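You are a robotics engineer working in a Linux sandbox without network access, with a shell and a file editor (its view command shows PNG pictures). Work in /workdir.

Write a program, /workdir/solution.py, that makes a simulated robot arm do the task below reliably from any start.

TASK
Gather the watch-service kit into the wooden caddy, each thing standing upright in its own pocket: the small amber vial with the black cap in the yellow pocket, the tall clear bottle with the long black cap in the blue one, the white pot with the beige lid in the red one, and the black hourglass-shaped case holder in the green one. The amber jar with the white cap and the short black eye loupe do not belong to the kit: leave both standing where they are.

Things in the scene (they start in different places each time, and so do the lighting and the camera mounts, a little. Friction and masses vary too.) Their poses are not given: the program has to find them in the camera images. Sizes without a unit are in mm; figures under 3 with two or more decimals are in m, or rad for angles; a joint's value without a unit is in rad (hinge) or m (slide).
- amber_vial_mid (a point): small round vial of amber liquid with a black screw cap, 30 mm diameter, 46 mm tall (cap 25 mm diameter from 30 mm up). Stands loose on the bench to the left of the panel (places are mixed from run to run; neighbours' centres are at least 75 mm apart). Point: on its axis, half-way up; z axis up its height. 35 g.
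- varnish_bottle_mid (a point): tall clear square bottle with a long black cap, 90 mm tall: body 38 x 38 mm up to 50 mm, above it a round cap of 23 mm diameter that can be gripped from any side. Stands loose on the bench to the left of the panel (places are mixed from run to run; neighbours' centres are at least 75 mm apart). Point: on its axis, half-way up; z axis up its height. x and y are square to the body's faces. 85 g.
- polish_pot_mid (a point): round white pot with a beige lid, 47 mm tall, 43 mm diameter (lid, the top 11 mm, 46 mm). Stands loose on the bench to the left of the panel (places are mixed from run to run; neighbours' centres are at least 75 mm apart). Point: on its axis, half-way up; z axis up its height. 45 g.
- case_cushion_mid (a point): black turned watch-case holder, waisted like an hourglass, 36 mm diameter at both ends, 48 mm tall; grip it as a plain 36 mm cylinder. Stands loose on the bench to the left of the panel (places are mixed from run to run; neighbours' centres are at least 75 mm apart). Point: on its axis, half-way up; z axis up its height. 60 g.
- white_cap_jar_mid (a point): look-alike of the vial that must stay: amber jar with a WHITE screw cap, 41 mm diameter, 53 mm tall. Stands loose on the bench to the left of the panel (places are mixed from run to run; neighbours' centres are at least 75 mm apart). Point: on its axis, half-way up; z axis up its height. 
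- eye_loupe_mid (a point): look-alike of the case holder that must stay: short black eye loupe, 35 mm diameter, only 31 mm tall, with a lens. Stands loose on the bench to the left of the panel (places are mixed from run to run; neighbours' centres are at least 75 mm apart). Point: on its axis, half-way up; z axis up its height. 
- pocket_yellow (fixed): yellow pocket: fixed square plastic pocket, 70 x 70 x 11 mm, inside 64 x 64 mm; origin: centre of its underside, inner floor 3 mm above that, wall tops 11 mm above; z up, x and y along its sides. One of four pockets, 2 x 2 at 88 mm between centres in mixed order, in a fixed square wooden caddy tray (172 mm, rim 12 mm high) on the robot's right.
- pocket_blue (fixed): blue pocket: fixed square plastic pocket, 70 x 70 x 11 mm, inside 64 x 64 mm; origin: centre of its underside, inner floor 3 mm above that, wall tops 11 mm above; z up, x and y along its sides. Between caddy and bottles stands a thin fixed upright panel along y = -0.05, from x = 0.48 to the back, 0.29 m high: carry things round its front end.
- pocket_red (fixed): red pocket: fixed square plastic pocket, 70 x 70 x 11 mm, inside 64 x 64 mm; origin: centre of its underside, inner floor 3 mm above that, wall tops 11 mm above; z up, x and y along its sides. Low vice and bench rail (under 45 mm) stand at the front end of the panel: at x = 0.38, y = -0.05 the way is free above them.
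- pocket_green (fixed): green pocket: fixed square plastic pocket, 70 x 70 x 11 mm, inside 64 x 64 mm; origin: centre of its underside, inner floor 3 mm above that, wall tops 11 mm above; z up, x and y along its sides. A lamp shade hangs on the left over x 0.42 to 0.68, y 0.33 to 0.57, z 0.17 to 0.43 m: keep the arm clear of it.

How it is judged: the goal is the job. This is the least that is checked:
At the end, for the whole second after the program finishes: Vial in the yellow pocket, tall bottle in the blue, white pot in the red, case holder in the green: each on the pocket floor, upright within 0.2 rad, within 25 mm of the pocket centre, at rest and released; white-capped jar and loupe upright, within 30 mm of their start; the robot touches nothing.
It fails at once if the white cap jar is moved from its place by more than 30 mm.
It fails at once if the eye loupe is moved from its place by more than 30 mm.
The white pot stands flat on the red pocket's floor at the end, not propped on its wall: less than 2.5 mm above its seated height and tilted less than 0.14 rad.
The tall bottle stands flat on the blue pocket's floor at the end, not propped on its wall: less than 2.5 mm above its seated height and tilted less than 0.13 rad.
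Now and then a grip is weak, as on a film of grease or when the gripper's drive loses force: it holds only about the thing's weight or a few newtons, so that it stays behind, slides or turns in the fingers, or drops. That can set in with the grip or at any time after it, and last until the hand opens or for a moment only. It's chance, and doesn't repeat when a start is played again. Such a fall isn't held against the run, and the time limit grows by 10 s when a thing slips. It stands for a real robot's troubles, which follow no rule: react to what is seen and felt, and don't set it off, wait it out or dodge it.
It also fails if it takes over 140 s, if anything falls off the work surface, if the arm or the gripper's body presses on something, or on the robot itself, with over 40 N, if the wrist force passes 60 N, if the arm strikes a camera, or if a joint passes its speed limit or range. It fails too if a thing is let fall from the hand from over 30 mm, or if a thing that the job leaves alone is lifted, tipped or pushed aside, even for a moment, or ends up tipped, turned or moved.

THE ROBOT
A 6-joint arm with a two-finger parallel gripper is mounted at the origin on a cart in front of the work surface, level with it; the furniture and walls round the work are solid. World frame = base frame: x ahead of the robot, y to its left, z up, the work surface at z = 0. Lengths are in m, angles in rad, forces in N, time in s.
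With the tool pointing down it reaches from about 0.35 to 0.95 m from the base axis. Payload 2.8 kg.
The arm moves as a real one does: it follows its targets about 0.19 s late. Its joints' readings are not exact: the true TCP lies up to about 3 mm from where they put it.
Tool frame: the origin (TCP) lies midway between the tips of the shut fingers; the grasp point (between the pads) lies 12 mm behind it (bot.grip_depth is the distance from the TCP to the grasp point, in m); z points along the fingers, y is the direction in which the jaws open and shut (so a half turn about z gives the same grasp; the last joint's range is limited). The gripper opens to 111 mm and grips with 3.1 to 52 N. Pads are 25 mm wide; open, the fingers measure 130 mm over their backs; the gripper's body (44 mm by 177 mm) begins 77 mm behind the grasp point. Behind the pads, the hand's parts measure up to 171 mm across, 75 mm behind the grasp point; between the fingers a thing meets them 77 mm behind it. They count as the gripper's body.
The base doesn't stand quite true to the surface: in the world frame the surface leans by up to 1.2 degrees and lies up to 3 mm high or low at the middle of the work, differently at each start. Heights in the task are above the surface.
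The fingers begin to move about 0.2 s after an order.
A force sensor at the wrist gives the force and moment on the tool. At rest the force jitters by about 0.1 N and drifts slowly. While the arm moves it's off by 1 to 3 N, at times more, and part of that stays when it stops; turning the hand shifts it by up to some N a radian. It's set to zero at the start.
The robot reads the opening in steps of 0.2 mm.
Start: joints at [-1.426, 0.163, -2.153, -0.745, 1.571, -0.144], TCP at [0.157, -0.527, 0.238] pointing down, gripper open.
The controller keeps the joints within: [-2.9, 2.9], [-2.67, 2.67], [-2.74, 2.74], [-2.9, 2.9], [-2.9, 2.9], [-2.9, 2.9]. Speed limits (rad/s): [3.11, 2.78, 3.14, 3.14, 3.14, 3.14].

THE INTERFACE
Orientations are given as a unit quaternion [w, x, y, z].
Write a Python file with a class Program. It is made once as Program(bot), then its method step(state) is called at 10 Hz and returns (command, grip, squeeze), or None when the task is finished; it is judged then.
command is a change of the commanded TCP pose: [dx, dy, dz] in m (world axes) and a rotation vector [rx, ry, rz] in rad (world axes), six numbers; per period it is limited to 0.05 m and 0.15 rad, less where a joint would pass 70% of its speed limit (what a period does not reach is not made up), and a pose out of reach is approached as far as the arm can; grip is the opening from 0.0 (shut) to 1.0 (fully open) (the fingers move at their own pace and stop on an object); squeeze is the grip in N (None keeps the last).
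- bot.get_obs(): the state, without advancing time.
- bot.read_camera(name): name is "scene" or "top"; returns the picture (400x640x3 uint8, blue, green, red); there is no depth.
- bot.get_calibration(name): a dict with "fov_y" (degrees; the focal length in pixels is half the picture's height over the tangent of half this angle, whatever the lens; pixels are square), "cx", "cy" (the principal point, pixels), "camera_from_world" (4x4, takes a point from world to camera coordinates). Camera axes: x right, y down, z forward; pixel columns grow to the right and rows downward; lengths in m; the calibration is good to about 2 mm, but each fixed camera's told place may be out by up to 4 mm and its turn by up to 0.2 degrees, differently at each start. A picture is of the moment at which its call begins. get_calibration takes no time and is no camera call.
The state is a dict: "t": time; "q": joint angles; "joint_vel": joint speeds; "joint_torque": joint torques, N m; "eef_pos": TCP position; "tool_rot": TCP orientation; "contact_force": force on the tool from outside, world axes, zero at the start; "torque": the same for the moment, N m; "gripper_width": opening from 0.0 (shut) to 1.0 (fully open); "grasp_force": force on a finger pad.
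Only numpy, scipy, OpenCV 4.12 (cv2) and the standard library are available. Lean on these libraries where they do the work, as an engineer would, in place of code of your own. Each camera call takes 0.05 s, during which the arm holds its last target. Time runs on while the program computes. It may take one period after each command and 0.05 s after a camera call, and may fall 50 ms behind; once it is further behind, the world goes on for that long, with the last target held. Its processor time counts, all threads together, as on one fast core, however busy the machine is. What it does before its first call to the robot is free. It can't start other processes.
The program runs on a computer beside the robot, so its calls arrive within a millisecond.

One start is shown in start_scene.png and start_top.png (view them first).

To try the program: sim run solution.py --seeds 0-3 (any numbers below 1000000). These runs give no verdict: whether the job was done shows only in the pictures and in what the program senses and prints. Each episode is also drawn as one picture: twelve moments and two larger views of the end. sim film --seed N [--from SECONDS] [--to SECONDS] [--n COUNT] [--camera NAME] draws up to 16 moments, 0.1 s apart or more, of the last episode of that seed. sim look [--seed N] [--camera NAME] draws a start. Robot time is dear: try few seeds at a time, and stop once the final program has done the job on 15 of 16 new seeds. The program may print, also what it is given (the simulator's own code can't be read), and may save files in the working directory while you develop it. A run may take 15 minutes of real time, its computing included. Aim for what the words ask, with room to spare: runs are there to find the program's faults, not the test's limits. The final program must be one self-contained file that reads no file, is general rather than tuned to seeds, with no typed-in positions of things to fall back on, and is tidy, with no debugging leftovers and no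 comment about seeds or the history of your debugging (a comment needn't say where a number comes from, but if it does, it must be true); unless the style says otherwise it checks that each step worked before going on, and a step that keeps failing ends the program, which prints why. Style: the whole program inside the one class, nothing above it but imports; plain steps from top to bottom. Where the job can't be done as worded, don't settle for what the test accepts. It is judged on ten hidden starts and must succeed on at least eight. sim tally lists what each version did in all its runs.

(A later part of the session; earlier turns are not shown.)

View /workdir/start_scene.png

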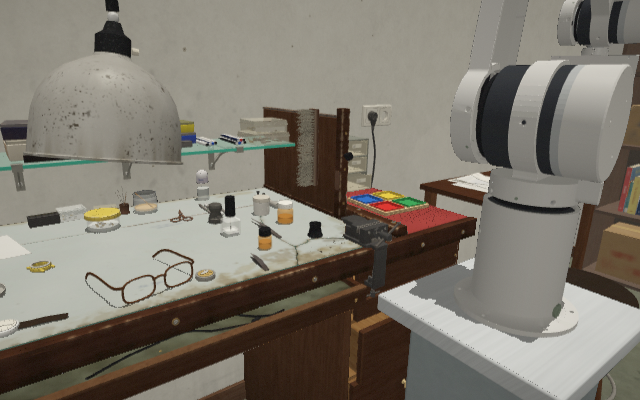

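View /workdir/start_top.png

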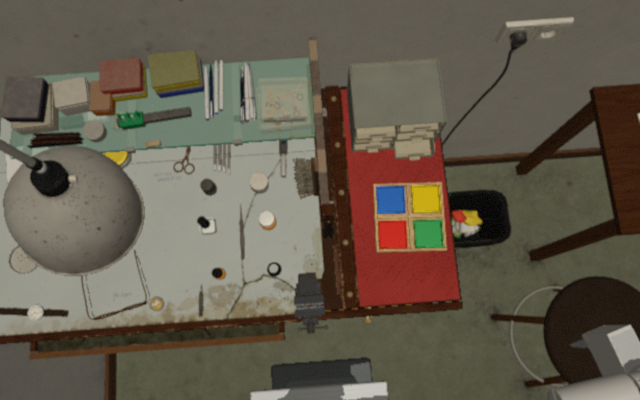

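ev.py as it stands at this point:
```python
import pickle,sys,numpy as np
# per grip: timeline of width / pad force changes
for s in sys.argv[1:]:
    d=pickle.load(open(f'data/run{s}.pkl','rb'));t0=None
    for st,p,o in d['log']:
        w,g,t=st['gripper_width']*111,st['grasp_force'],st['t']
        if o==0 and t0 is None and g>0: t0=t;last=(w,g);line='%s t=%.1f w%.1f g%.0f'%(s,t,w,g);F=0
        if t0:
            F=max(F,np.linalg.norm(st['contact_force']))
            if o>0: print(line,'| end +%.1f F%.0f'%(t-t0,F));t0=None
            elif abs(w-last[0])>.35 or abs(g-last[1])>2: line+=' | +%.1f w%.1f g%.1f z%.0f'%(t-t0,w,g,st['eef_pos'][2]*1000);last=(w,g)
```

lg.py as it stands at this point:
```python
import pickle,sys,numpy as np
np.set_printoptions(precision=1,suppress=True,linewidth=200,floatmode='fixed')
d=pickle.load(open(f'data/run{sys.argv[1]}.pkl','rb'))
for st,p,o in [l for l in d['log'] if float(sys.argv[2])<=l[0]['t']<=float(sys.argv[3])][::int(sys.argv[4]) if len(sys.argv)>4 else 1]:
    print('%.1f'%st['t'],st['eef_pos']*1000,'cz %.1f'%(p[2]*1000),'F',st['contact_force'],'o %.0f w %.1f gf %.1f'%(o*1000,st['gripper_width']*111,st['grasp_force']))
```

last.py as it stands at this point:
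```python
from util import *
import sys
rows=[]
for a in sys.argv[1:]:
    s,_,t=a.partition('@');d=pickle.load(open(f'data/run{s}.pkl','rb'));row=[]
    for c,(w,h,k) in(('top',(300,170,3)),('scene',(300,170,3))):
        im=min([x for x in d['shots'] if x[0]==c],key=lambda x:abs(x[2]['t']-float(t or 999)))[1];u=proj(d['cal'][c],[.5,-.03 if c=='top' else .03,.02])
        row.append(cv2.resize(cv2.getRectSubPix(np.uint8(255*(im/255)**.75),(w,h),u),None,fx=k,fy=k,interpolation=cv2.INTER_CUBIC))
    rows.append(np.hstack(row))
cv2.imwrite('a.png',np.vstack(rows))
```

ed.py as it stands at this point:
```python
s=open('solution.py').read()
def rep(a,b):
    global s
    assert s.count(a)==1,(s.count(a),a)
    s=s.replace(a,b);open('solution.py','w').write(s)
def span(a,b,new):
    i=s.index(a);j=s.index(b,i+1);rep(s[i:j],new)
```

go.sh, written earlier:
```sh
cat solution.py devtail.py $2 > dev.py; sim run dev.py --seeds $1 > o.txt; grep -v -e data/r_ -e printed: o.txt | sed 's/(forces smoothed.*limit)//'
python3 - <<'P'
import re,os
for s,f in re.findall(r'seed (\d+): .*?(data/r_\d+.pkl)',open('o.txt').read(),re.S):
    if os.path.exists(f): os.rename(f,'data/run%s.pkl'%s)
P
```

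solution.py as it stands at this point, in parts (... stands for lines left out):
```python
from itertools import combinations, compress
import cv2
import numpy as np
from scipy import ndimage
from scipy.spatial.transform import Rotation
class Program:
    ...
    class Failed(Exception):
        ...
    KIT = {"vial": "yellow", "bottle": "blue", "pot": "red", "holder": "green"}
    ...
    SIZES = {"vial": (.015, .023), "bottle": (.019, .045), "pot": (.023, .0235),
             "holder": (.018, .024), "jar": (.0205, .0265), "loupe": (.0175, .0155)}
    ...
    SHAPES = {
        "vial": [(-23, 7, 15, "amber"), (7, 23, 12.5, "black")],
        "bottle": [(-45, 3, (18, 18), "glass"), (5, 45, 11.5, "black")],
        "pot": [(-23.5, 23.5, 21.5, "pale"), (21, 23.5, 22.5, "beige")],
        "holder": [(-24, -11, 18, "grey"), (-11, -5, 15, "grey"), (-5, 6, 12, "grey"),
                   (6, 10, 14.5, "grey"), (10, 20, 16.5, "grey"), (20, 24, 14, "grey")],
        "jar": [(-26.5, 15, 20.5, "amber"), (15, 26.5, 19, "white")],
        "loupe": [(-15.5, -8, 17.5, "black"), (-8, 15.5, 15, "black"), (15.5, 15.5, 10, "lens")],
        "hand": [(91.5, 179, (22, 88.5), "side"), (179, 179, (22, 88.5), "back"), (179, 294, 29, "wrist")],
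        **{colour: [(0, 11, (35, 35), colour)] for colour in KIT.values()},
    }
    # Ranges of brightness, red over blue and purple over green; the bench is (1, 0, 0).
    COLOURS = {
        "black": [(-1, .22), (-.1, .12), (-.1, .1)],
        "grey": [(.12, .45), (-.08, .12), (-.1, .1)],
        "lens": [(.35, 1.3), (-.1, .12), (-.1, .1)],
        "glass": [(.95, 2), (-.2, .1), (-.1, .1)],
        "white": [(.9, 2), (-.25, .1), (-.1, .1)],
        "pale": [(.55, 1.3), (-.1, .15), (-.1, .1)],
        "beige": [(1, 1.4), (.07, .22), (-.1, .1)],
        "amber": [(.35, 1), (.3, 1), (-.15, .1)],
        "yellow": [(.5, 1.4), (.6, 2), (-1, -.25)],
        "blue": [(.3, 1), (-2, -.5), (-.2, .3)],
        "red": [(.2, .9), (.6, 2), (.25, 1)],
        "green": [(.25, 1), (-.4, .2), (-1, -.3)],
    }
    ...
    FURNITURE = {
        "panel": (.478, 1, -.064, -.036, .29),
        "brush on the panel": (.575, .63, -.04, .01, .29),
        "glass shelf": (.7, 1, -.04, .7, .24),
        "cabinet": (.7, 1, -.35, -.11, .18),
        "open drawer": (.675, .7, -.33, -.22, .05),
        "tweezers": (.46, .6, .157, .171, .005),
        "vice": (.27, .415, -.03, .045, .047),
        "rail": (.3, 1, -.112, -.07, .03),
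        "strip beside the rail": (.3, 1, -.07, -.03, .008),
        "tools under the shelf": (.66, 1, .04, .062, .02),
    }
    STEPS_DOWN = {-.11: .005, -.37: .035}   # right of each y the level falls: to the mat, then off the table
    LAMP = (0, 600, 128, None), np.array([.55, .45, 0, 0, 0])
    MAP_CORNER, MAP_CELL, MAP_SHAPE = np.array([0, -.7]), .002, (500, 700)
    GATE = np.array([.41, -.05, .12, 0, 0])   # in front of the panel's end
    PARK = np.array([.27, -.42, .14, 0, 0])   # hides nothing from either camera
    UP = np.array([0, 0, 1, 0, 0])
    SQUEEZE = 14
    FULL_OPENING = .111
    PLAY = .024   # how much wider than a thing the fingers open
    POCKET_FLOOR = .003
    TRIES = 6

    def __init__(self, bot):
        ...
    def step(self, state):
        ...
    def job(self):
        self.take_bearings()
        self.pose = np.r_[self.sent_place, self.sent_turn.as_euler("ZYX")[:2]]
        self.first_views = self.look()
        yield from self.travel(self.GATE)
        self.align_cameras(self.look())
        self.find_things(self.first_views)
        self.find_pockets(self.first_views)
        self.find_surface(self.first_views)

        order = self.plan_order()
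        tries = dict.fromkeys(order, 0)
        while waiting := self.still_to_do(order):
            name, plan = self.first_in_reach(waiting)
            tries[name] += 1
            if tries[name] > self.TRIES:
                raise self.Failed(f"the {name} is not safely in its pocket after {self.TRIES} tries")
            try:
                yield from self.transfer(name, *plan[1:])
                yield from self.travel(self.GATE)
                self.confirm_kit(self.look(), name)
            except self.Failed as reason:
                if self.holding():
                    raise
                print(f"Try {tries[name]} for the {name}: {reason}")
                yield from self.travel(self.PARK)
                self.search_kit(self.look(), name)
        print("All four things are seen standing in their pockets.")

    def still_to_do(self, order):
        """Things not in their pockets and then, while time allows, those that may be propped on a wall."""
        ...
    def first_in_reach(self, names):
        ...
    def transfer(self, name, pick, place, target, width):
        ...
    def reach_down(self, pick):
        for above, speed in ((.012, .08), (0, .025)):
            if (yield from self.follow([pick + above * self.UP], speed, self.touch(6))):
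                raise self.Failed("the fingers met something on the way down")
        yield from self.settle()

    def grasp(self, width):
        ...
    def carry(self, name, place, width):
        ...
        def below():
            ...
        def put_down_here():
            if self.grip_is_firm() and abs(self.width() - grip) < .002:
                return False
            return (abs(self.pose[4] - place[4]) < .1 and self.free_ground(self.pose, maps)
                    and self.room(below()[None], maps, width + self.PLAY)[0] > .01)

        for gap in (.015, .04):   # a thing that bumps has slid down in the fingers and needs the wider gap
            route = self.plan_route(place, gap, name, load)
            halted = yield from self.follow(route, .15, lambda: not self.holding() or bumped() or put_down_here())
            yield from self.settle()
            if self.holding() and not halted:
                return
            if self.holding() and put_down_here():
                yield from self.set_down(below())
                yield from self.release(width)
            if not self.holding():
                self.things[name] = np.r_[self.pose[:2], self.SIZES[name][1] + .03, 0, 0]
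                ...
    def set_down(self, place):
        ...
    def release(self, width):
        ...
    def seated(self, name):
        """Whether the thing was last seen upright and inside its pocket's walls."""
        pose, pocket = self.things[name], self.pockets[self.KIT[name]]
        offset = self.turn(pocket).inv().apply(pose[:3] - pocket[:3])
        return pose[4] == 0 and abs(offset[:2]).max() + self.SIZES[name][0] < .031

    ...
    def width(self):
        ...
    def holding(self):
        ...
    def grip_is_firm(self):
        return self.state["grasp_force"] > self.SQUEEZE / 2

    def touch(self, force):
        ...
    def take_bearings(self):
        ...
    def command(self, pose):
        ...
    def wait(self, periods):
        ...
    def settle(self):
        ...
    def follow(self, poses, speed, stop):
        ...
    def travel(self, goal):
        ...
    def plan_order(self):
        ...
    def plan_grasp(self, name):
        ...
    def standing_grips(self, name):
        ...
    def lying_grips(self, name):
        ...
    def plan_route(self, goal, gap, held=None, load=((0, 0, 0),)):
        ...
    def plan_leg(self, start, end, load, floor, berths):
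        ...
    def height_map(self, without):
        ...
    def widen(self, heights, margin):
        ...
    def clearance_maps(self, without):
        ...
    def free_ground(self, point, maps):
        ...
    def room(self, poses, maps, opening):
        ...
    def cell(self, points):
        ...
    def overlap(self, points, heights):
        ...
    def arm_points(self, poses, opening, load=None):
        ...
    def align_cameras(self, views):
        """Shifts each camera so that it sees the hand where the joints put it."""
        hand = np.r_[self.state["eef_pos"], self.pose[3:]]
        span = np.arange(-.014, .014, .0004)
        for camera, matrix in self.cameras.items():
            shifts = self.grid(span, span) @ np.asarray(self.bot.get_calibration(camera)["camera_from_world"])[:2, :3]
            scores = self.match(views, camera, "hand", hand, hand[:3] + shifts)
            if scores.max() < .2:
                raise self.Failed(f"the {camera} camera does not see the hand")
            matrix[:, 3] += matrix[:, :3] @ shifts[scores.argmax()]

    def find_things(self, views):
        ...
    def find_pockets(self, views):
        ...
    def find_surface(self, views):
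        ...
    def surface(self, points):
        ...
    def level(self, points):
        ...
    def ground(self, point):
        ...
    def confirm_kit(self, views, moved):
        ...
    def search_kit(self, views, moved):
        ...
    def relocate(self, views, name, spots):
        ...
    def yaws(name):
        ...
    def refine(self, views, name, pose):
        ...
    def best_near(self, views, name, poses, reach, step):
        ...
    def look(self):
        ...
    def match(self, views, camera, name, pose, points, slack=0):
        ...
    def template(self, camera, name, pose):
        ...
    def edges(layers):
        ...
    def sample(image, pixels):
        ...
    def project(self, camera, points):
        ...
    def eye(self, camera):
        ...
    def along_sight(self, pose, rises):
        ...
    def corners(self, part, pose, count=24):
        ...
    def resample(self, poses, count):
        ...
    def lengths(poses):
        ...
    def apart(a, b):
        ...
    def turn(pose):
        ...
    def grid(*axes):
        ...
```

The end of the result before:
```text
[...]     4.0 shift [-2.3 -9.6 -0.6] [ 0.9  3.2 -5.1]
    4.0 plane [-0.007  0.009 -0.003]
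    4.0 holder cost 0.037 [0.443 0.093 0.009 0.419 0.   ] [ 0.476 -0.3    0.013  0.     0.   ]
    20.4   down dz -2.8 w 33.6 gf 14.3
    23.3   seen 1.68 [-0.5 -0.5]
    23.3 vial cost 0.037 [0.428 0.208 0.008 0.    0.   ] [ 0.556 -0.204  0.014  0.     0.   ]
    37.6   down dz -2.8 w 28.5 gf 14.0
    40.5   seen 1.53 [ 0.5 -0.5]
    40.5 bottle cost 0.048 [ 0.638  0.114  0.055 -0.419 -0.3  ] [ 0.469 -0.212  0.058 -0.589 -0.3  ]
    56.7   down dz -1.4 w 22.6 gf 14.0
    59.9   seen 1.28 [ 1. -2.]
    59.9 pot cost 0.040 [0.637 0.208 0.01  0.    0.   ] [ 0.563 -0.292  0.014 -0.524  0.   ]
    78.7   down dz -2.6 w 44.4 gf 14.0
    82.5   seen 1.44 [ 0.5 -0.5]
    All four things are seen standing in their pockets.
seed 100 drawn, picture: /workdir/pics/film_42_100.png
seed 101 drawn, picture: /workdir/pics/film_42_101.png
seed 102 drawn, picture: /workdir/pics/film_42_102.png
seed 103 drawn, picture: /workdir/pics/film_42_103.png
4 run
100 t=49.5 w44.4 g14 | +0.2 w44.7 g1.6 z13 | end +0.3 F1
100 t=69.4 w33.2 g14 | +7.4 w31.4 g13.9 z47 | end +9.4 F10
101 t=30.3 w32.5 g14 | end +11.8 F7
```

```bash
cd /workdir; python3 ev.py 100 102; python3 lg.py 100 76 79.4 2; echo; python3 lg.py 100 87 94; echo; python3 lg.py 102 17.5 21.8 2; python3 last.py 100 102@23
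```

View /workdir/a.png

View /workdir/pics/film_42_100.png

```text
100 t=12.2 w28.5 g14 | end +9.6 F6
100 t=30.9 w22.8 g14 | end +9.4 F11
100 t=49.5 w44.4 g14 | +0.2 w44.7 g1.6 z13 | end +0.3 F1
100 t=50.8 w44.4 g14 | end +8.9 F9
100 t=69.4 w33.2 g14 | +7.4 w31.4 g13.9 z47 | end +9.4 F10
102 t=12.3 w44.4 g16 | end +7.9 F11
102 t=28.7 w34.7 g0 | +0.1 w28.5 g14.0 z15 | end +8.4 F10
102 t=46.0 w27.6 g0 | +0.1 w22.8 g14.0 z60 | end +10.2 F5
102 t=65.9 w33.4 g14 | end +9.8 F12
76.1 [ 477.3 -171.2   44.1] cz 46.3 F [-0.1  0.2 -0.9] o 0 w 33.2 gf 14.0
76.3 [ 490.1 -182.9   44.8] cz 46.0 F [-0.2 -0.4 -1.0] o 0 w 33.2 gf 14.0
76.5 [ 510.5 -195.0   47.6] cz 46.0 F [-0.0  0.7  0.4] o 0 w 33.2 gf 14.0
76.7 [ 530.4 -197.4   47.8] cz 46.0 F [0.8 0.6 0.4] o 0 w 33.2 gf 14.0
76.9 [ 538.2 -195.5   46.2] cz 46.0 F [-0.4 -0.2 -0.3] o 0 w 31.4 gf 13.9
77.1 [ 540.2 -195.2   46.8] cz 45.7 F [-0.2  0.6 -0.4] o 0 w 31.4 gf 13.9
77.3 [ 540.6 -195.3   46.9] cz 43.7 F [-0.2  0.2 -0.4] o 0 w 31.4 gf 13.9
77.5 [ 540.0 -194.6   44.5] cz 40.0 F [-0.2  1.3 -0.7] o 0 w 31.4 gf 13.9
77.7 [ 539.7 -194.4   40.9] cz 36.0 F [-0.2  0.4  0.0] o 0 w 31.4 gf 13.9
77.9 [ 540.2 -194.8   37.6] cz 32.0 F [-0.7  0.6 -0.4] o 0 w 31.4 gf 13.9
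78.1 [ 540.5 -195.0   33.9] cz 28.2 F [-0.1  0.3 -0.4] o 0 w 31.4 gf 13.9
78.3 [ 540.6 -195.1   30.1] cz 26.2 F [-0.5  0.2  0.3] o 0 w 31.4 gf 13.9
78.5 [ 541.2 -195.2   28.0] cz 28.5 F [-2.1  0.0  7.9] o 0 w 31.4 gf 14.2
78.7 [ 541.6 -195.4   28.0] cz 28.5 F [-1.2  1.1  5.3] o 0 w 31.4 gf 14.1
78.9 [ 541.8 -195.5   28.1] cz 28.5 F [-0.1  0.1  4.4] o 60 w 31.4 gf 14.0
79.1 [ 541.3 -195.3   27.4] cz 28.5 F [0.1 0.4 0.2] o 60 w 38.9 gf 0.0
79.3 [ 541.5 -195.7   28.6] cz 28.9 F [-0.2 -0.2  0.5] o 60 w 58.6 gf 0.0

87.0 [ 544.9 -189.8   28.1] cz 25.7 F [0.1 0.2 0.3] o 60 w 59.9 gf 0.0
87.1 [ 544.9 -189.8   27.9] cz 24.1 F [ 0.2  0.2 -0.1] o 60 w 59.9 gf 0.0
87.2 [ 544.9 -189.8   27.3] cz 22.0 F [0.5 0.2 0.6] o 60 w 59.9 gf 0.0
87.3 [ 544.9 -189.8   26.2] cz 19.6 F [0.3 0.1 0.5] o 60 w 59.9 gf 0.0
87.4 [ 544.8 -189.8   24.3] cz 17.5 F [ 0.3 -0.0  0.4] o 60 w 59.9 gf 0.0
87.5 [ 544.6 -189.7   21.9] cz 15.9 F [ 0.2  0.3 -0.2] o 60 w 59.9 gf 0.0
87.6 [ 544.5 -189.6   19.6] cz 15.1 F [-0.1  0.2  0.4] o 60 w 59.9 gf 0.0
87.7 [ 544.5 -189.6   17.5] cz 14.8 F [0.3 0.2 0.2] o 60 w 59.9 gf 0.0
87.8 [ 544.5 -189.6   16.2] cz 14.8 F [-0.2  1.0 -0.1] o 60 w 59.9 gf 0.0
87.9 [ 544.6 -189.6   15.7] cz 14.8 F [ 0.1  0.5 -0.1] o 60 w 59.9 gf 0.0
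88.0 [ 544.7 -189.7   15.6] cz 14.8 F [0.3 0.7 0.2] o 0 w 59.9 gf 0.0
88.1 [ 544.7 -189.7   15.6] cz 14.8 F [0.1 0.8 0.2] o 0 w 59.9 gf 0.0
88.2 [ 544.7 -189.7   15.6] cz 14.8 F [0.3 0.7 0.2] o 0 w 59.9 gf 0.0
88.3 [ 544.7 -189.7   15.5] cz 14.8 F [0.2 0.7 0.2] o 0 w 52.4 gf 0.0
88.4 [ 544.7 -189.7   15.5] cz 14.8 F [0.1 0.8 0.3] o 0 w 40.7 gf 0.0
88.5 [ 544.7 -189.7   15.5] cz 14.8 F [0.1 0.8 0.6] o 0 w 32.9 gf 14.0
88.6 [ 544.6 -189.7   15.5] cz 14.8 F [0.1 0.8 0.7] o 0 w 32.9 gf 14.0
88.7 [ 544.7 -189.7   15.5] cz 14.8 F [-0.2  0.5  2.0] o 0 w 32.9 gf 13.9
88.8 [ 544.7 -189.7   15.5] cz 15.0 F [-0.2  0.3  2.1] o 0 w 32.9 gf 13.9
89.0 [ 544.7 -189.7   15.5] cz 16.4 F [-0.1  0.5  2.0] o 0 w 32.9 gf 13.9
89.1 [ 544.7 -189.7   15.5] cz 21.1 F [-0.0  0.5  2.0] o 0 w 32.9 gf 13.9
89.2 [ 544.7 -189.7   15.5] cz 29.4 F [-0.2  0.7  2.3] o 0 w 32.9 gf 13.9
89.3 [ 544.8 -189.8   16.4] cz 37.4 F [-0.8 -0.0  0.1] o 0 w 32.7 gf 13.9
89.4 [ 545.2 -189.9   21.7] cz 41.1 F [-0.9  1.0 -0.9] o 0 w 32.3 gf 13.9
89.5 [ 547.4 -191.1   32.4] cz 40.8 F [0.0 0.7 2.0] o 0 w 30.7 gf 13.9
89.6 [ 548.5 -191.7   41.2] cz 39.6 F [-0.3  1.2  1.4] o 0 w 29.2 gf 13.9
89.7 [ 549.5 -192.0   45.8] cz 46.3 F [ 1.5  0.8 27.9] o 0 w 23.0 gf 13.3
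89.8 [ 550.2 -192.5   48.0] cz 46.3 F [-2.0 -2.2 26.2] o 0 w 9.3 gf 13.2
89.9 [ 550.1 -192.3   48.6] cz 46.3 F [ 1.1  0.7 24.6] o 0 w 1.1 gf 12.0
90.0 [ 549.7 -192.2   48.8] cz 46.3 F [ 0.9  0.1 10.6] o 0 w 0.4 gf 5.3
90.1 [ 549.6 -192.1   48.8] cz 46.3 F [-0.1  0.6 10.2] o 0 w 0.4 gf 5.0
90.2 [ 549.7 -192.2   48.8] cz 46.3 F [-0.9  0.6 11.2] o 0 w 0.4 gf 5.6
90.3 [ 549.7 -192.2   48.8] cz 46.3 F [-0.5  0.5 11.2] o 0 w 0.4 gf 5.5
90.4 [ 549.7 -192.2   48.8] cz 46.3 F [-0.6  0.7 10.9] o 0 w 0.4 gf 5.4
90.5 [ 549.7 -192.2   48.8] cz 46.3 F [-0.3  0.6 11.0] o 0 w 0.4 gf 5.4
90.6 [ 549.7 -192.2   48.8] cz 46.3 F [-0.6  0.6 10.7] o 0 w 0.4 gf 5.4
90.7 [ 549.7 -192.2   48.8] cz 46.3 F [-0.5  0.7 10.7] o 0 w 0.4 gf 5.4
90.8 [ 549.7 -192.2   48.8] cz 46.3 F [-0.4  0.6 10.8] o 0 w 0.4 gf 5.4
90.9 [ 549.7 -192.2   48.7] cz 46.3 F [-0.7  0.6 11.5] o 0 w 0.4 gf 5.7
91.0 [ 550.1 -192.4   48.8] cz 46.3 F [-0.8  0.3 11.5] o 0 w 0.4 gf 5.8
91.1 [ 550.3 -192.5   48.7] cz 46.3 F [-0.6  0.5 11.7] o 0 w 0.4 gf 5.9
91.2 [ 550.4 -192.5   48.7] cz 46.3 F [-0.5  0.4 12.1] o 0 w 0.4 gf 6.0
91.3 [ 550.5 -192.6   48.7] cz 46.3 F [-0.3  0.4 11.9] o 0 w 0.4 gf 6.0
91.4 [ 550.5 -192.6   48.7] cz 46.3 F [-0.7  0.6 12.1] o 0 w 0.4 gf 6.0
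91.5 [ 550.5 -192.6   48.7] cz 46.3 F [-0.8  0.4 12.3] o 0 w 0.4 gf 6.0
91.6 [ 550.5 -192.6   48.7] cz 46.3 F [-0.6  0.6 12.0] o 0 w 0.4 gf 6.0
91.7 [ 550.5 -192.6   48.7] cz 46.7 F [-0.7  0.5 12.2] o 0 w 0.4 gf 6.1
91.8 [ 550.5 -192.5   48.7] cz 49.2 F [-0.5  0.6 12.8] o 0 w 0.4 gf 6.3
91.9 [ 550.5 -192.6   48.7] cz 57.4 F [-0.5  0.6 15.3] o 0 w 0.4 gf 7.5
92.0 [ 550.4 -192.5   48.6] cz 72.8 F [ 0.4  0.6 21.8] o 0 w 0.4 gf 10.8
92.1 [ 548.3 -191.5   49.2] cz 72.8 F [-0.4  0.3 -0.2] o 0 w 0.4 gf 0.0
92.2 [ 547.9 -191.2   57.3] cz 72.8 F [-1.3  0.2 -0.3] o 0 w 0.4 gf 0.0
92.3 [ 550.0 -192.4   68.6] cz 72.8 F [1.1 0.1 1.5] o 0 w 0.4 gf 0.0
92.4 [ 550.3 -192.5   72.0] cz 72.8 F [-0.2 -0.1  0.0] o 0 w 0.4 gf 0.0

17.5 [ 450.1 -285.6   34.0] cz 30.2 F [-0.4  0.3 -1.2] o 0 w 44.4 gf 15.5
17.7 [ 450.9 -286.2   31.4] cz 26.4 F [ 0.3  0.2 -0.7] o 0 w 44.4 gf 15.5
17.9 [ 451.2 -286.5   28.0] cz 22.5 F [ 0.3 -0.0 -0.1] o 0 w 44.4 gf 15.5
18.1 [ 451.4 -286.6   24.4] cz 18.9 F [-0.7  0.5 -0.3] o 0 w 44.4 gf 15.5
18.3 [ 451.4 -286.6   20.8] cz 17.0 F [ 0.0  0.5 -0.1] o 0 w 44.4 gf 15.5
18.5 [ 451.4 -286.6   18.1] cz 16.8 F [0.4 0.1 0.1] o 0 w 44.4 gf 15.5
18.7 [ 451.5 -286.7   17.6] cz 16.7 F [-0.3  0.2  0.2] o 0 w 44.4 gf 15.5
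18.9 [ 451.6 -286.8   17.6] cz 16.1 F [-0.1  0.4 -0.2] o 0 w 44.4 gf 15.5
19.1 [ 451.5 -286.8   17.1] cz 14.8 F [ 0.2  0.2 -0.1] o 0 w 44.4 gf 15.5
19.3 [ 451.5 -286.7   15.9] cz 13.5 F [-0.1 -0.1 -0.1] o 0 w 44.4 gf 15.5
19.5 [ 451.5 -286.7   14.5] cz 12.1 F [ 0.2  0.3 -0.1] o 0 w 44.4 gf 15.5
19.7 [ 451.5 -286.7   13.2] cz 10.8 F [ 0.1  0.3 -0.1] o 0 w 44.4 gf 15.5
19.9 [ 451.8 -287.0   12.3] cz 12.8 F [-0.7  0.8  6.1] o 0 w 44.4 gf 15.3
20.1 [ 452.3 -287.4   12.3] cz 12.8 F [-1.2  1.2 10.4] o 0 w 44.4 gf 15.1
20.3 [ 452.3 -287.4   12.3] cz 12.8 F [-1.3  1.2 10.2] o 70 w 44.4 gf 15.1
20.5 [ 452.2 -287.3   12.2] cz 12.8 F [ 0.0 -0.5  0.0] o 70 w 52.0 gf 0.1
20.7 [ 451.7 -286.9   11.8] cz 13.2 F [0.3 0.2 0.0] o 70 w 69.2 gf 0.0
20.9 [ 452.2 -287.3   13.7] cz 23.5 F [-0.2  0.1 -0.2] o 70 w 70.1 gf 0.0
21.1 [ 452.6 -287.7   19.3] cz 54.5 F [ 1.0  0.3 -0.1] o 70 w 70.1 gf 0.0
21.3 [ 450.3 -285.7   43.3] cz 68.2 F [-0.3 -1.1 -0.8] o 70 w 70.1 gf 0.0
21.5 [ 441.8 -270.5   67.4] cz 65.5 F [-0.2  0.8  0.7] o 70 w 70.1 gf 0.0
21.7 [ 425.7 -232.2   68.1] cz 57.6 F [ 1.3  1.2 -1.0] o 70 w 70.1 gf 0.0
```

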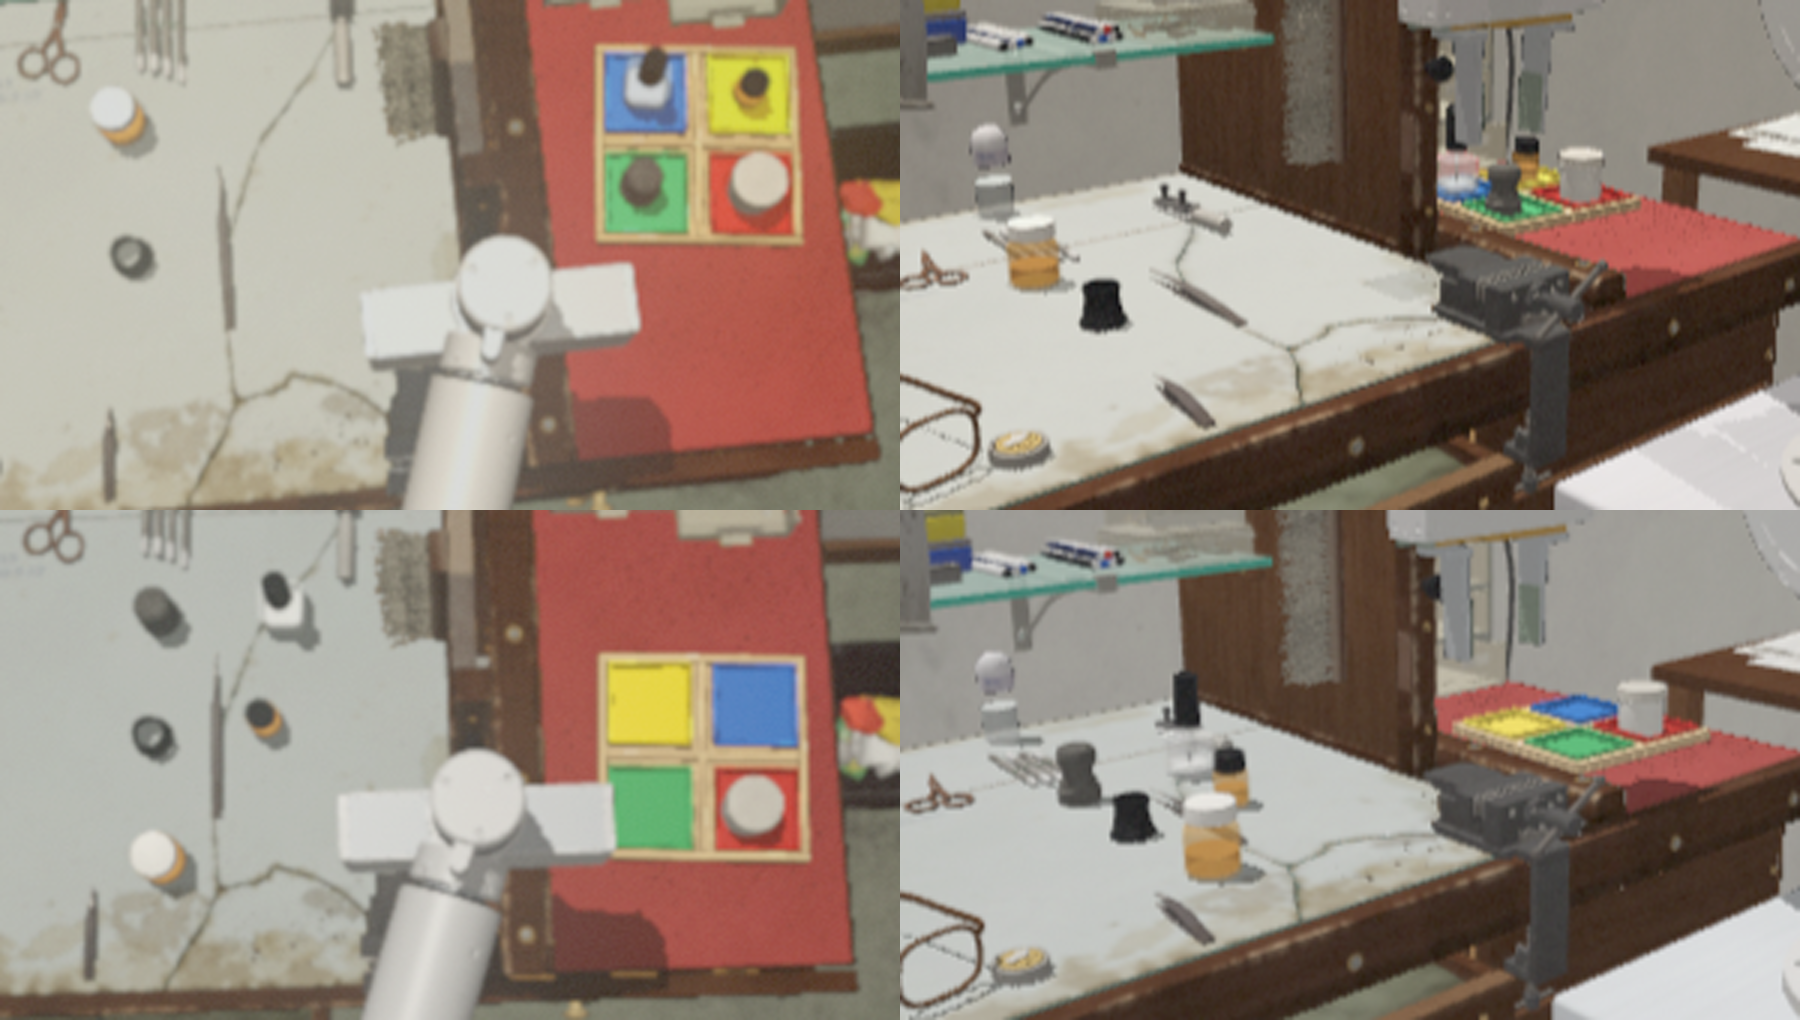

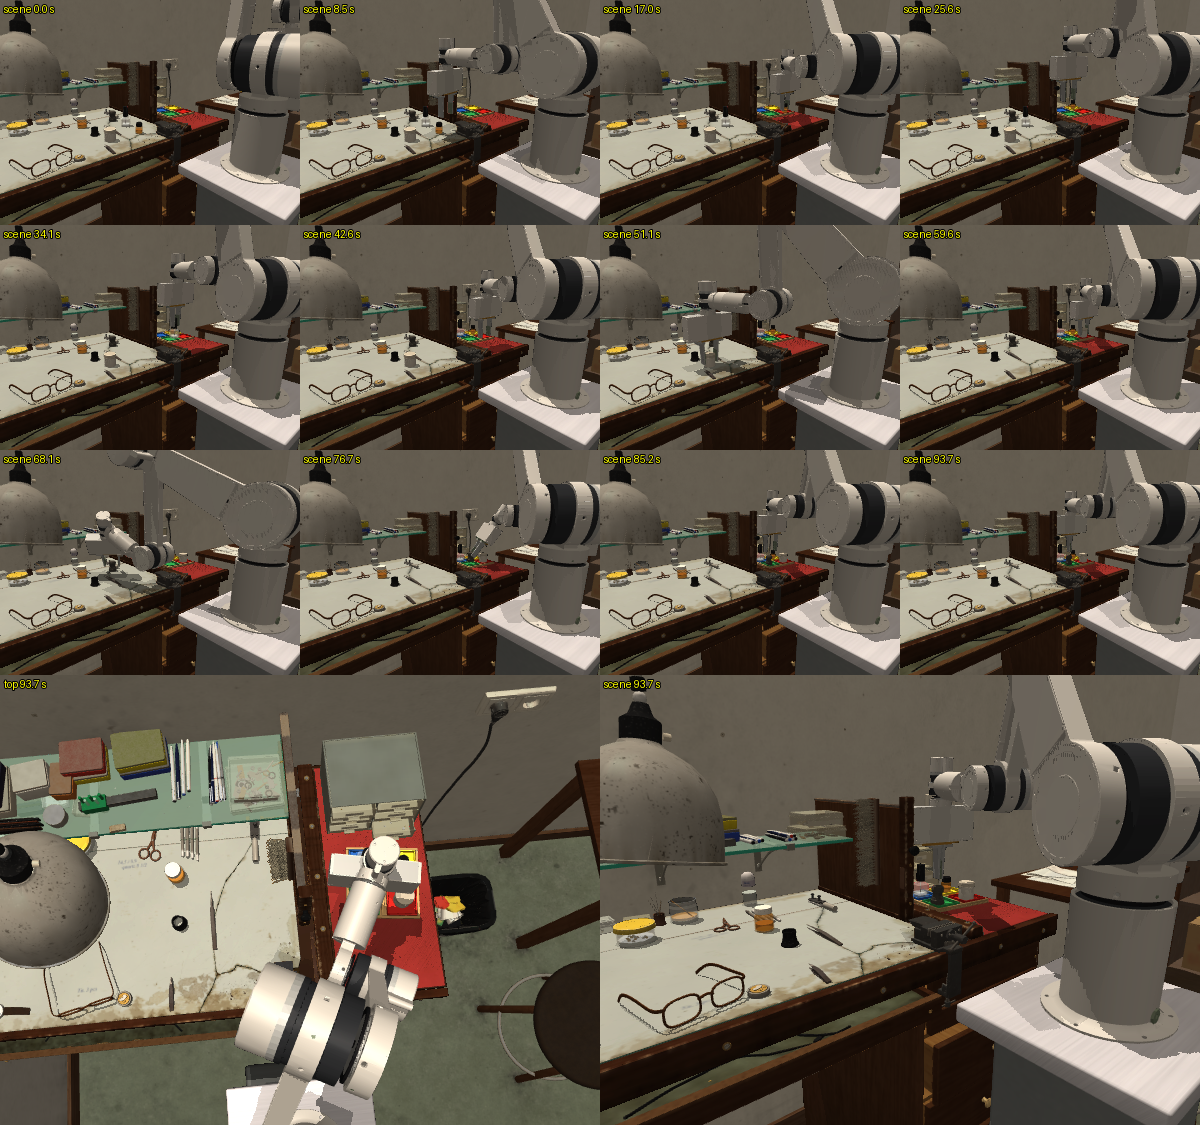

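```bash
cd /workdir; python3 - <<'E'
from ed import rep,span
rep('SQUEEZE = 14','SQUEEZE = 11');rep('> self.SQUEEZE / 2','> .7 * self.SQUEEZE')
span('            yield from self.settle()\n            if self.holding() and not halted','            if not self.holding():\n                self.things','''            if not halted:
                yield from self.settle()
                if self.holding():
                    return
            if self.holding() and put_down_here():
                yield from self.settle()
                yield from self.set_down(below())
                yield from self.release(width)
            else:
                yield from self.follow([self.pose + .015 * self.UP], .15, lambda: False)
                yield from self.settle()
''')
rep('''matrix[:, :3] @ shifts[scores.argmax()]''','''matrix[:, :3] @ (shifts[scores.argmax()] - [0, 0, self.HAND_LOOKS_HIGH[camera]])''')
rep('    # Ranges of brightness','    HAND_LOOKS_HIGH = {"top": 0, "scene": .004}   # m, compared with things on the surface\n    # Ranges of brightness')
rep('[0] < .031','[0] < .034')
rep('''        print("All four things are seen standing in their pockets.")
''','''        print("All four things are seen standing in their pockets.")
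        if self.doubtful:
            raise self.Failed(f"no time is left to make sure that these stand flat: {', '.join(self.doubtful)}")
''')
E
bash go.sh 104-107 | grep -v -e cost -e shift -e drawn; python3 ev.py 104 105 106 107 | grep -E 'g[0-9]\.[1-9]|w3[012]'
```

```bash
cd /workdir; sed -n 1,400p solution.py
```

```text
seed 104: ran (85.83 s, 6.92 s of it while the program computed)
  peaks : {'wrist_N': 10.68, 'joint_speed': 0.42}
    4.0 plane [-0.0015 -0.012   0.009 ]
    22.1   down dz -1.0 w 22.8 gf 11.0
    25.3   seen 1.34 [0. 3.]
    39.6   down dz -0.9 w 44.7 gf 11.0
    42.5   seen 1.74 [3.5 0.5]
    58.7   down dz -1.0 w 28.7 gf 11.0
    61.7   seen 1.56 [ 0.  -0.5]
    80.0   down dz -1.7 w 32.3 gf 11.1
    83.6   seen 1.47 [3.  3.5]
    All four things are seen standing in their pockets.
seed 105: ran (79.44 s, 6.34 s of it while the program computed)
  peaks : {'wrist_N': 12.04, 'joint_speed': 0.38}
    4.1 plane [ 0.0005 -0.009   0.    ]
    20.6   down dz -0.7 w 33.2 gf 11.2
    23.6   seen 1.70 [ 0.5 -0.5]
    37.9   down dz -0.4 w 22.8 gf 11.0
    40.9   seen 1.18 [1.5 1.5]
    56.7   down dz 0.4 w 28.5 gf 11.0
    59.5   seen 1.55 [ 3. -1.]
    74.6   down dz 1.0 w 44.7 gf 11.0
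    77.2   seen 1.72 [ 2.  -1.5]
    All four things are seen standing in their pockets.
seed 106: ran (88.62 s, 6.12 s of it while the program computed)
  peaks : {'wrist_N': 14.42, 'joint_speed': 0.4}
    4.0 plane [0.    0.015 0.009]
    21.2   down dz -2.4 w 33.2 gf 11.3
    24.5   seen 1.70 [0.  2.5]
    38.9   down dz -2.5 w 22.8 gf 11.0
    41.9   seen 1.29 [0.5 1.5]
    60.1   down dz -2.0 w 45.1 gf 11.0
    63.5   seen 1.67 [1.5 2.5]
    83.0   down dz -1.4 w 28.1 gf 11.1
    86.3   seen 1.57 [0.5 2. ]
    All four things are seen standing in their pockets.
seed 107: ran (82.23 s, 6.52 s of it while the program computed)
  peaks : {'wrist_N': 9.1, 'joint_speed': 0.41}
    4.0 plane [ 0.    -0.009 -0.012]
    20.9   down dz -3.1 w 28.5 gf 11.0
    24.1   seen 1.57 [-0.5  0.5]
    38.6   down dz -2.4 w 44.9 gf 11.0
    41.7   seen 1.68 [1.5 1. ]
    57.6   down dz -2.6 w 32.1 gf 11.2
    60.5   seen 1.68 [1.  2.5]
    76.9   down dz -5.5 w 22.8 gf 11.0
    80.0   seen 1.30 [1.5 2.5]
    All four things are seen standing in their pockets.
4 run
104 t=68.4 w32.3 g11 | end +11.6 F7
107 t=48.0 w32.1 g11 | end +9.7 F9
```

```text
from itertools import combinations, compress

import cv2
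import numpy as np
from scipy import ndimage
from scipy.spatial.transform import Rotation


class Program:
    """Gathers the watch-service kit into the caddy.

    A pose is [x, y, z, yaw, lean]: a turn about the vertical, then a lean about the turned y axis.
    A thing's pose is that of its middle; the hand's is that of the TCP, with the jaws along y.
    The steps are generators that yield one command per period; job() gives their order.
    """

    class Failed(Exception):
        """A step did not work; the text says why."""

    KIT = {"vial": "yellow", "bottle": "blue", "pot": "red", "holder": "green"}
    # Radius and half height, m.
    SIZES = {"vial": (.015, .023), "bottle": (.019, .045), "pot": (.023, .0235),
             "holder": (.018, .024), "jar": (.0205, .0265), "loupe": (.0175, .0155)}
    # Parts as the cameras see them, mm: bottom, top, radius (or half sides), colour.
    SHAPES = {
        "vial": [(-23, 7, 15, "amber"), (7, 23, 12.5, "black")],
        "bottle": [(-45, 3, (18, 18), "glass"), (5, 45, 11.5, "black")],
        "pot": [(-23.5, 23.5, 21.5, "pale"), (21, 23.5, 22.5, "beige")],
        "holder": [(-24, -11, 18, "grey"), (-11, -5, 15, "grey"), (-5, 6, 12, "grey"),
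                   (6, 10, 14.5, "grey"), (10, 20, 16.5, "grey"), (20, 24, 14, "grey")],
        "jar": [(-26.5, 15, 20.5, "amber"), (15, 26.5, 19, "white")],
        "loupe": [(-15.5, -8, 17.5, "black"), (-8, 15.5, 15, "black"), (15.5, 15.5, 10, "lens")],
        "hand": [(91.5, 179, (22, 88.5), "side"), (179, 179, (22, 88.5), "back"), (179, 294, 29, "wrist")],
        **{colour: [(0, 11, (35, 35), colour)] for colour in KIT.values()},
    }
    HAND_LOOKS_HIGH = {"top": 0, "scene": .004}   # m, compared with things on the surface
    # Ranges of brightness, red over blue and purple over green; the bench is (1, 0, 0).
    COLOURS = {
        "black": [(-1, .22), (-.1, .12), (-.1, .1)],
        "grey": [(.12, .45), (-.08, .12), (-.1, .1)],
        "lens": [(.35, 1.3), (-.1, .12), (-.1, .1)],
        "glass": [(.95, 2), (-.2, .1), (-.1, .1)],
        "white": [(.9, 2), (-.25, .1), (-.1, .1)],
        "pale": [(.55, 1.3), (-.1, .15), (-.1, .1)],
        "beige": [(1, 1.4), (.07, .22), (-.1, .1)],
        "amber": [(.35, 1), (.3, 1), (-.15, .1)],
        "yellow": [(.5, 1.4), (.6, 2), (-1, -.25)],
        "blue": [(.3, 1), (-2, -.5), (-.2, .3)],
        "red": [(.2, .9), (.6, 2), (.25, 1)],
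        "green": [(.25, 1), (-.4, .2), (-1, -.3)],
    }
    # Room kept free round the fixed furniture, m: x from, x to, y from, y to, top.
    FURNITURE = {
        "panel": (.478, 1, -.064, -.036, .29),
        "brush on the panel": (.575, .63, -.04, .01, .29),
        "glass shelf": (.7, 1, -.04, .7, .24),
        "cabinet": (.7, 1, -.35, -.11, .18),
        "open drawer": (.675, .7, -.33, -.22, .05),
        "tweezers": (.46, .6, .157, .171, .005),
        "vice": (.27, .415, -.03, .045, .047),
        "rail": (.3, 1, -.112, -.07, .03),
        "strip beside the rail": (.3, 1, -.07, -.03, .008),
        "tools under the shelf": (.66, 1, .04, .062, .02),
    }
    STEPS_DOWN = {-.11: .005, -.37: .035}   # right of each y the level falls: to the mat, then off the table
    LAMP = (0, 600, 128, None), np.array([.55, .45, 0, 0, 0])
    MAP_CORNER, MAP_CELL, MAP_SHAPE = np.array([0, -.7]), .002, (500, 700)
    GATE = np.array([.41, -.05, .12, 0, 0])   # in front of the panel's end
    PARK = np.array([.27, -.42, .14, 0, 0])   # hides nothing from either camera
    UP = np.array([0, 0, 1, 0, 0])
    SQUEEZE = 11
    FULL_OPENING = .111
    PLAY = .024   # how much wider than a thing the fingers open
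    POCKET_FLOOR = .003
    TRIES = 6

    def __init__(self, bot):
        cv2.setNumThreads(1)
        self.bot = bot
        self.cameras = {}
        for camera in ("top", "scene"):
            told = bot.get_calibration(camera)
            focal = 200 / np.tan(np.radians(told["fov_y"]) / 2)
            lens = np.array([[focal, 0, told["cx"]], [0, focal, told["cy"]], [0, 0, 1]])
            self.cameras[camera] = lens @ np.asarray(told["camera_from_world"])[:3]
        self.things, self.pockets = {}, {}
        self.doubtful = set()   # things moved but not felt to reach the floor
        self.plane = np.zeros(3)
        self.opening = .07
        self.steps = self.job()

    def step(self, state):
        self.state = state
        try:
            return next(self.steps, None)
        except self.Failed as reason:
            print(f"Stopped: {reason}")
            return None

    # ---------------------------------------------------------------- the job

    def job(self):
        self.take_bearings()
        self.pose = np.r_[self.sent_place, self.sent_turn.as_euler("ZYX")[:2]]
        self.first_views = self.look()
        yield from self.travel(self.GATE)
        self.align_cameras(self.look())
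        self.find_things(self.first_views)
        self.find_pockets(self.first_views)
        self.find_surface(self.first_views)

        order = self.plan_order()
        tries = dict.fromkeys(order, 0)
        while waiting := self.still_to_do(order):
            name, plan = self.first_in_reach(waiting)
            tries[name] += 1
            if tries[name] > self.TRIES:
                raise self.Failed(f"the {name} is not safely in its pocket after {self.TRIES} tries")
            try:
                yield from self.transfer(name, *plan[1:])
                yield from self.travel(self.GATE)
                self.confirm_kit(self.look(), name)
            except self.Failed as reason:
                if self.holding():
                    raise
                print(f"Try {tries[name]} for the {name}: {reason}")
                yield from self.travel(self.PARK)
                self.search_kit(self.look(), name)
        print("All four things are seen standing in their pockets.")
        if self.doubtful:
            raise self.Failed(f"no time is left to make sure that these stand flat: {', '.join(self.doubtful)}")

    def still_to_do(self, order):
        """Things not in their pockets and then, while time allows, those that may be propped on a wall."""
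        missing = [name for name in order if not self.seated(name)]
        return missing or [name for name in order if name in self.doubtful and self.state["t"] < 120]

    def first_in_reach(self, names):
        for name in names:
            if plan := self.plan_grasp(name):
                return name, plan
        raise self.Failed(f"there is no room for the hand to take the {' or the '.join(names)}")

    def transfer(self, name, pick, place, target, width):
        """Moves a thing into its pocket or, if it has fallen, a stage nearer to that."""
        self.opening = width + self.PLAY
        yield from self.travel(pick)
        yield from self.reach_down(pick)
        yield from self.grasp(width)
        self.doubtful.add(name)
        yield from self.carry(name, place, width)
        yield from self.set_down(place)
        if self.holding() and self.grip_is_firm() and self.state["eef_pos"][2] < place[2] + .005:
            self.doubtful.remove(name)
        self.things[name] = target
        yield from self.release(width)

    def reach_down(self, pick):
        for above, speed in ((.012, .08), (0, .025)):
            if (yield from self.follow([pick + above * self.UP], speed, self.touch(6))):
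                raise self.Failed("the fingers met something on the way down")
        yield from self.settle()

    def grasp(self, width):
        for _ in range(3):
            self.opening = 0
            yield from self.wait(8)
            found = self.width()
            if abs(found - width) < .009 and self.grip_is_firm():
                return
            yield from self.release(width)
            if abs(found - width) >= .009:
                raise self.Failed(f"the fingers shut to {found * 1000:.0f} mm, not {width * 1000:.0f} mm")
        raise self.Failed("the grip stays weak")

    def carry(self, name, place, width):
        """Carries the thing to above its place; if the grip gives, puts it down on the first free ground."""
        load = np.vstack([self.corners(part, self.things[name], 12) for part in self.SHAPES[name]])
        load = self.turn(self.pose).inv().apply(load - self.pose[:3])
        grip, bumped = self.width(), self.touch(10)
        maps = self.clearance_maps(name)

        def below():
            return np.r_[self.pose[:2], place[2] - self.ground(place) + self.level(self.pose), self.pose[3], place[4]]

        def put_down_here():
            if self.grip_is_firm() and abs(self.width() - grip) < .002:
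                return False
            return (abs(self.pose[4] - place[4]) < .1 and self.free_ground(self.pose, maps)
                    and self.room(below()[None], maps, width + self.PLAY)[0] > .01)

        for gap in (.015, .04):   # a thing that bumps has slid down in the fingers and needs the wider gap
            route = self.plan_route(place, gap, name, load)
            halted = yield from self.follow(route, .15, lambda: not self.holding() or bumped() or put_down_here())
            if not halted:
                yield from self.settle()
                if self.holding():
                    return
            if self.holding() and put_down_here():
                yield from self.settle()
                yield from self.set_down(below())
                yield from self.release(width)
            else:
                yield from self.follow([self.pose + .015 * self.UP], .15, lambda: False)
                yield from self.settle()
            if not self.holding():
                self.things[name] = np.r_[self.pose[:2], self.SIZES[name][1] + .03, 0, 0]
                raise self.Failed("the grip gave way")
        raise self.Failed(f"the {name} keeps bumping into something")

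    def set_down(self, place):
        """Lowers the thing until it is felt to stand, is so low that it must, or leaves the fingers."""
        touched = self.touch(2.5)
        for above, speed in ((.004, .02), (-.006, .007)):
            if (yield from self.follow([place + above * self.UP], speed, lambda: touched() or not self.holding())):
                return

    def release(self, width):
        self.opening = width + self.PLAY
        for _ in range(20):
            yield self.command(self.pose)
            if self.width() > self.opening - .003:
                return
        raise self.Failed("the fingers did not open")

    def seated(self, name):
        """Whether the thing was last seen upright and inside its pocket's walls."""
        pose, pocket = self.things[name], self.pockets[self.KIT[name]]
        offset = self.turn(pocket).inv().apply(pose[:3] - pocket[:3])
        return pose[4] == 0 and abs(offset[:2]).max() + self.SIZES[name][0] < .034

    # ---------------------------------------------------------------- moving

    def width(self):
        return self.state["gripper_width"] * self.FULL_OPENING

    def holding(self):
        return self.opening == 0 and self.width() > .012

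    def grip_is_firm(self):
        return self.state["grasp_force"] > .7 * self.SQUEEZE

    def touch(self, force):
        """A test of whether the push on the hand has changed by more than the force since now."""
        rest = np.array(self.state["contact_force"])
        return lambda: np.linalg.norm(self.state["contact_force"] - rest) > force

    def take_bearings(self):
        """With the arm at rest, counts further commands from where it really is."""
        self.sent_place = np.array(self.state["eef_pos"])
        self.sent_turn = Rotation.from_quat(self.state["tool_rot"], scalar_first=True)

    def command(self, pose):
        turn = self.turn(pose) * Rotation.from_euler("x", np.pi)
        change = np.r_[pose[:3] - self.sent_place, (turn * self.sent_turn.inv()).as_rotvec()]
        self.pose, self.sent_place, self.sent_turn = pose, pose[:3], turn
        return change, self.opening / self.FULL_OPENING, self.SQUEEZE

    def wait(self, periods):
        for _ in range(periods):
            yield self.command(self.pose)

    def settle(self):
        for tolerance in (.0015, .002, .003):
            for _ in range(8):
                yield self.command(self.pose)
                if np.linalg.norm(self.state["eef_pos"] - self.pose[:3]) < tolerance:
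                    return
            self.take_bearings()
        raise self.Failed("the hand does not reach its target")

    def follow(self, poses, speed, stop):
        """Moves smoothly through the poses; halts, without pressing on, and returns True once stop() holds."""
        pressed = self.touch(8)
        poses = np.vstack([self.pose, poses])
        path = self.resample(poses, int(self.lengths(poses)[-1] / speed * 10) + 2)
        path = np.pad(path, ((2, 3), (0, 0)), "edge")
        for pose in ndimage.gaussian_filter1d(path, 1.2, axis=0, mode="nearest", radius=3):
            yield self.command(pose)
            if stop():
                here = self.state["eef_pos"]
                yield self.command(np.r_[(here if pressed() else pose)[:2], max(pose[2], here[2] + .0005), pose[3:]])
                yield from self.wait(2)
                return True
        return False

    def travel(self, goal):
        """Brings the empty hand over the goal."""
        if (yield from self.follow(self.plan_route(goal, .025), .26, self.touch(12))):
            raise self.Failed("the hand bumped into something")
        yield from self.settle()

    # ---------------------------------------------------------------- planning

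    def plan_order(self):
        """Nearest first, but before or after the tall bottle if that leaves the hand more room."""
        on_bench = self.things["bottle"]
        in_pocket = self.pockets["blue"] + [0, 0, self.SIZES["bottle"][1] + self.POCKET_FLOOR, 0, 0]
        ranks = dict.fromkeys(self.KIT, 0)
        for name in self.KIT.keys() - {"bottle"}:
            costs = []
            for pose in (in_pocket, on_bench):
                self.things["bottle"] = pose
                plan = self.plan_grasp(name)
                costs.append(plan[0] if plan else 2)
            ranks[name] = np.digitize(costs[1] - costs[0], [-.005, .005]) - 1
        return sorted(ranks, key=lambda name: (ranks[name], self.apart(self.things[name], self.GATE)))

    def plan_grasp(self, name):
        """The roomiest way to the best stage in reach, if any: cost, pick, place, the thing after, grip width."""
        thing, pocket = self.things[name], self.pockets[self.KIT[name]]
        radius, half = self.SIZES[name]
        spots = self.grid([.355, .37, .39, .41], [-.3, -.25, -.2])   # on the mat in front of the caddy
        spots = np.c_[spots, self.level(spots)]
        if thing[4] == 0:
            grips = self.standing_grips(name)
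            stages = [(grips, [pocket[:3] + [0, 0, self.POCKET_FLOOR + half]], 0), (grips, spots + [0, 0, half], 0)]
        else:
            across, by_the_ends = self.lying_grips(name)
            stages = [(across, spots + [0, 0, half], 0), (across, spots + [0, 0, radius], thing[4]),
                      (by_the_ends, spots + [0, 0, radius], thing[4])]
        maps = self.clearance_maps(name)

        for stage, ((picks, drawbacks, width), middles, lean) in enumerate(stages):
            picks = picks + np.outer(.0125 * abs(np.sin(picks[:, 4])), self.UP)   # a leaning fingertip dips
            pick_rooms = self.room(picks, maps, width + self.PLAY)
            into_pocket = len(middles) == 1
            middles = [middle for middle in middles if into_pocket or self.free_ground(middle, maps)]
            if not middles:
                continue
            options = []
            for pick, room, drawback in compress(zip(picks, pick_rooms, drawbacks), pick_rooms):
                yaws = thing[3] - pick[3] + np.radians(np.arange(-150, 151, 15))
                if lean:
                    yaws = np.radians([-270, 90])   # with its top to the left a thing is easy to stand up
                elif into_pocket and name == "bottle":
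                    yaws = pocket[3] + np.arange(-4, 5) * np.pi / 2
                targets = np.array([[*middle, yaw, lean] for middle in middles for yaw in yaws])
                places = pick + (targets - thing) * [0, 0, 0, 1, np.cos(pick[3] - thing[3])]
                turns = self.turn(targets) * self.turn(thing).inv()
                places[:, :3] = targets[:, :3] + turns.apply(pick[:3] - thing[:3])
                rooms = self.room(places, maps, width + self.PLAY)
                efforts = stage + drawback + abs(places[:, 3:]) @ [.002, .005] + .02 * self.apart(places, pick)
                options += [(efforts[i] + .0004 / room + .0004 / rooms[i], pick, places[i], targets[i], width)
                            for i in np.flatnonzero(rooms)]
            if options:
                return min(options, key=lambda option: option[0])
        return None

    def standing_grips(self, name):
        """Hand poses that grip a standing thing, how much less each is liked, and the grip width."""
        radius, half = self.SIZES[name]
        width, above_base = (.023, .058) if name == "bottle" else (2 * radius, .017)
        x, y, z = self.things[name][:3] + [0, 0, above_base - half]
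        picks = self.grid(x, y, [z, z + .008], np.radians(np.arange(-88, 89, 8)), np.linspace(-.75, .75, 11))
        return picks, abs(picks[:, 3:]) @ [.002, .02] + .5 * (picks[:, 2] - z), width

    def lying_grips(self, name):
        """The same for a lying thing: one set across its axis and one by its ends."""
        thing = self.things[name]
        radius, half = self.SIZES[name]
        for along, turn, width in ((.026 - half, 0, 2 * radius), (0, np.pi / 2, 2 * half)):
            x, y, z = thing[:3] + self.turn(thing).apply([0, 0, along]) - [0, 0, .006]
            yaws = thing[3] + turn + np.arange(-2, 3) * np.pi
            picks = self.grid(x, y, [z, z + .004], yaws, np.linspace(-1, 1, 11))
            yield picks, abs(picks[:, 3:]) @ [.002, .005] + 2 * (picks[:, 2] - z), min(width, .086)

    def plan_route(self, goal, gap, held=None, load=((0, 0, 0),)):
        """Poses from here to above the goal, round the panel, on ramps that keep the gap over all below."""
        heights = self.height_map(held)
        floor = np.maximum(self.widen(np.minimum(heights, .105), .016) + gap, self.widen(heights, .004))
        berths = [self.widen(heights, margin) for margin in (.012, .02, .028)]
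        stops = [self.pose, goal]
        if (self.pose[1] - self.GATE[1]) * (goal[1] - self.GATE[1]) < -1e-4:
            stops.insert(1, self.GATE)
        path = np.vstack([self.plan_leg(a, b, load, floor, berths) for a, b in zip(stops, stops[1:])])
        if path[:, 2].max() > .3:
            raise self.Failed("there is no clear way for the hand")
        path[-1, 2] = max(path[-1, 2], goal[2])
        path[0, 2] = max(path[0, 2] + .006, self.pose[2])
        along = self.lengths(path * (1 - self.UP))
        path[:, 2] = (path[:, 2] - np.maximum(abs(along[:, None] - along) - .02, 0)).max(1)
        return path

    def plan_leg(self, start, end, load, floor, berths):
        """Of the ways on one side of the panel, returns one that is short, low and gives things a wide berth."""
        side = np.sign(start[1] + end[1] - 2 * self.GATE[1])
        vias = self.grid(np.arange(.37, .58, .04), self.GATE[1] + side * np.arange(.1, .27, .04), 0)
        turns = np.unique(self.grid([start[3], end[3]], [start[4], end[4]]), axis=0)
        ways = [[start, end]] + [[start, np.r_[via, turn], end] for via in vias for turn in turns]
        ways = np.array([self.resample(np.array(way) * (1 - self.UP), 30) for way in ways]) + .05 * self.UP
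        points, in_reach = self.arm_points(ways.reshape(-1, 5), max(self.width(), self.opening), load)
        rises = self.overlap(points, floor)
        costs = 2 + 20 * rises + 100 * ~in_reach + sum(self.overlap(points, berth) > rises for berth in berths)
        ways[..., 2] += rises.reshape(len(ways), -1)
        return ways[np.argmin(costs.reshape(len(ways), -1).mean(1) * [self.lengths(way)[-1] for way in ways])]

    def height_map(self, without):
        """Heights of the surface, the furniture, the caddy and all things but one."""
        cells = self.grid(*map(np.arange, self.MAP_SHAPE)) * self.MAP_CELL + self.MAP_CORNER
```

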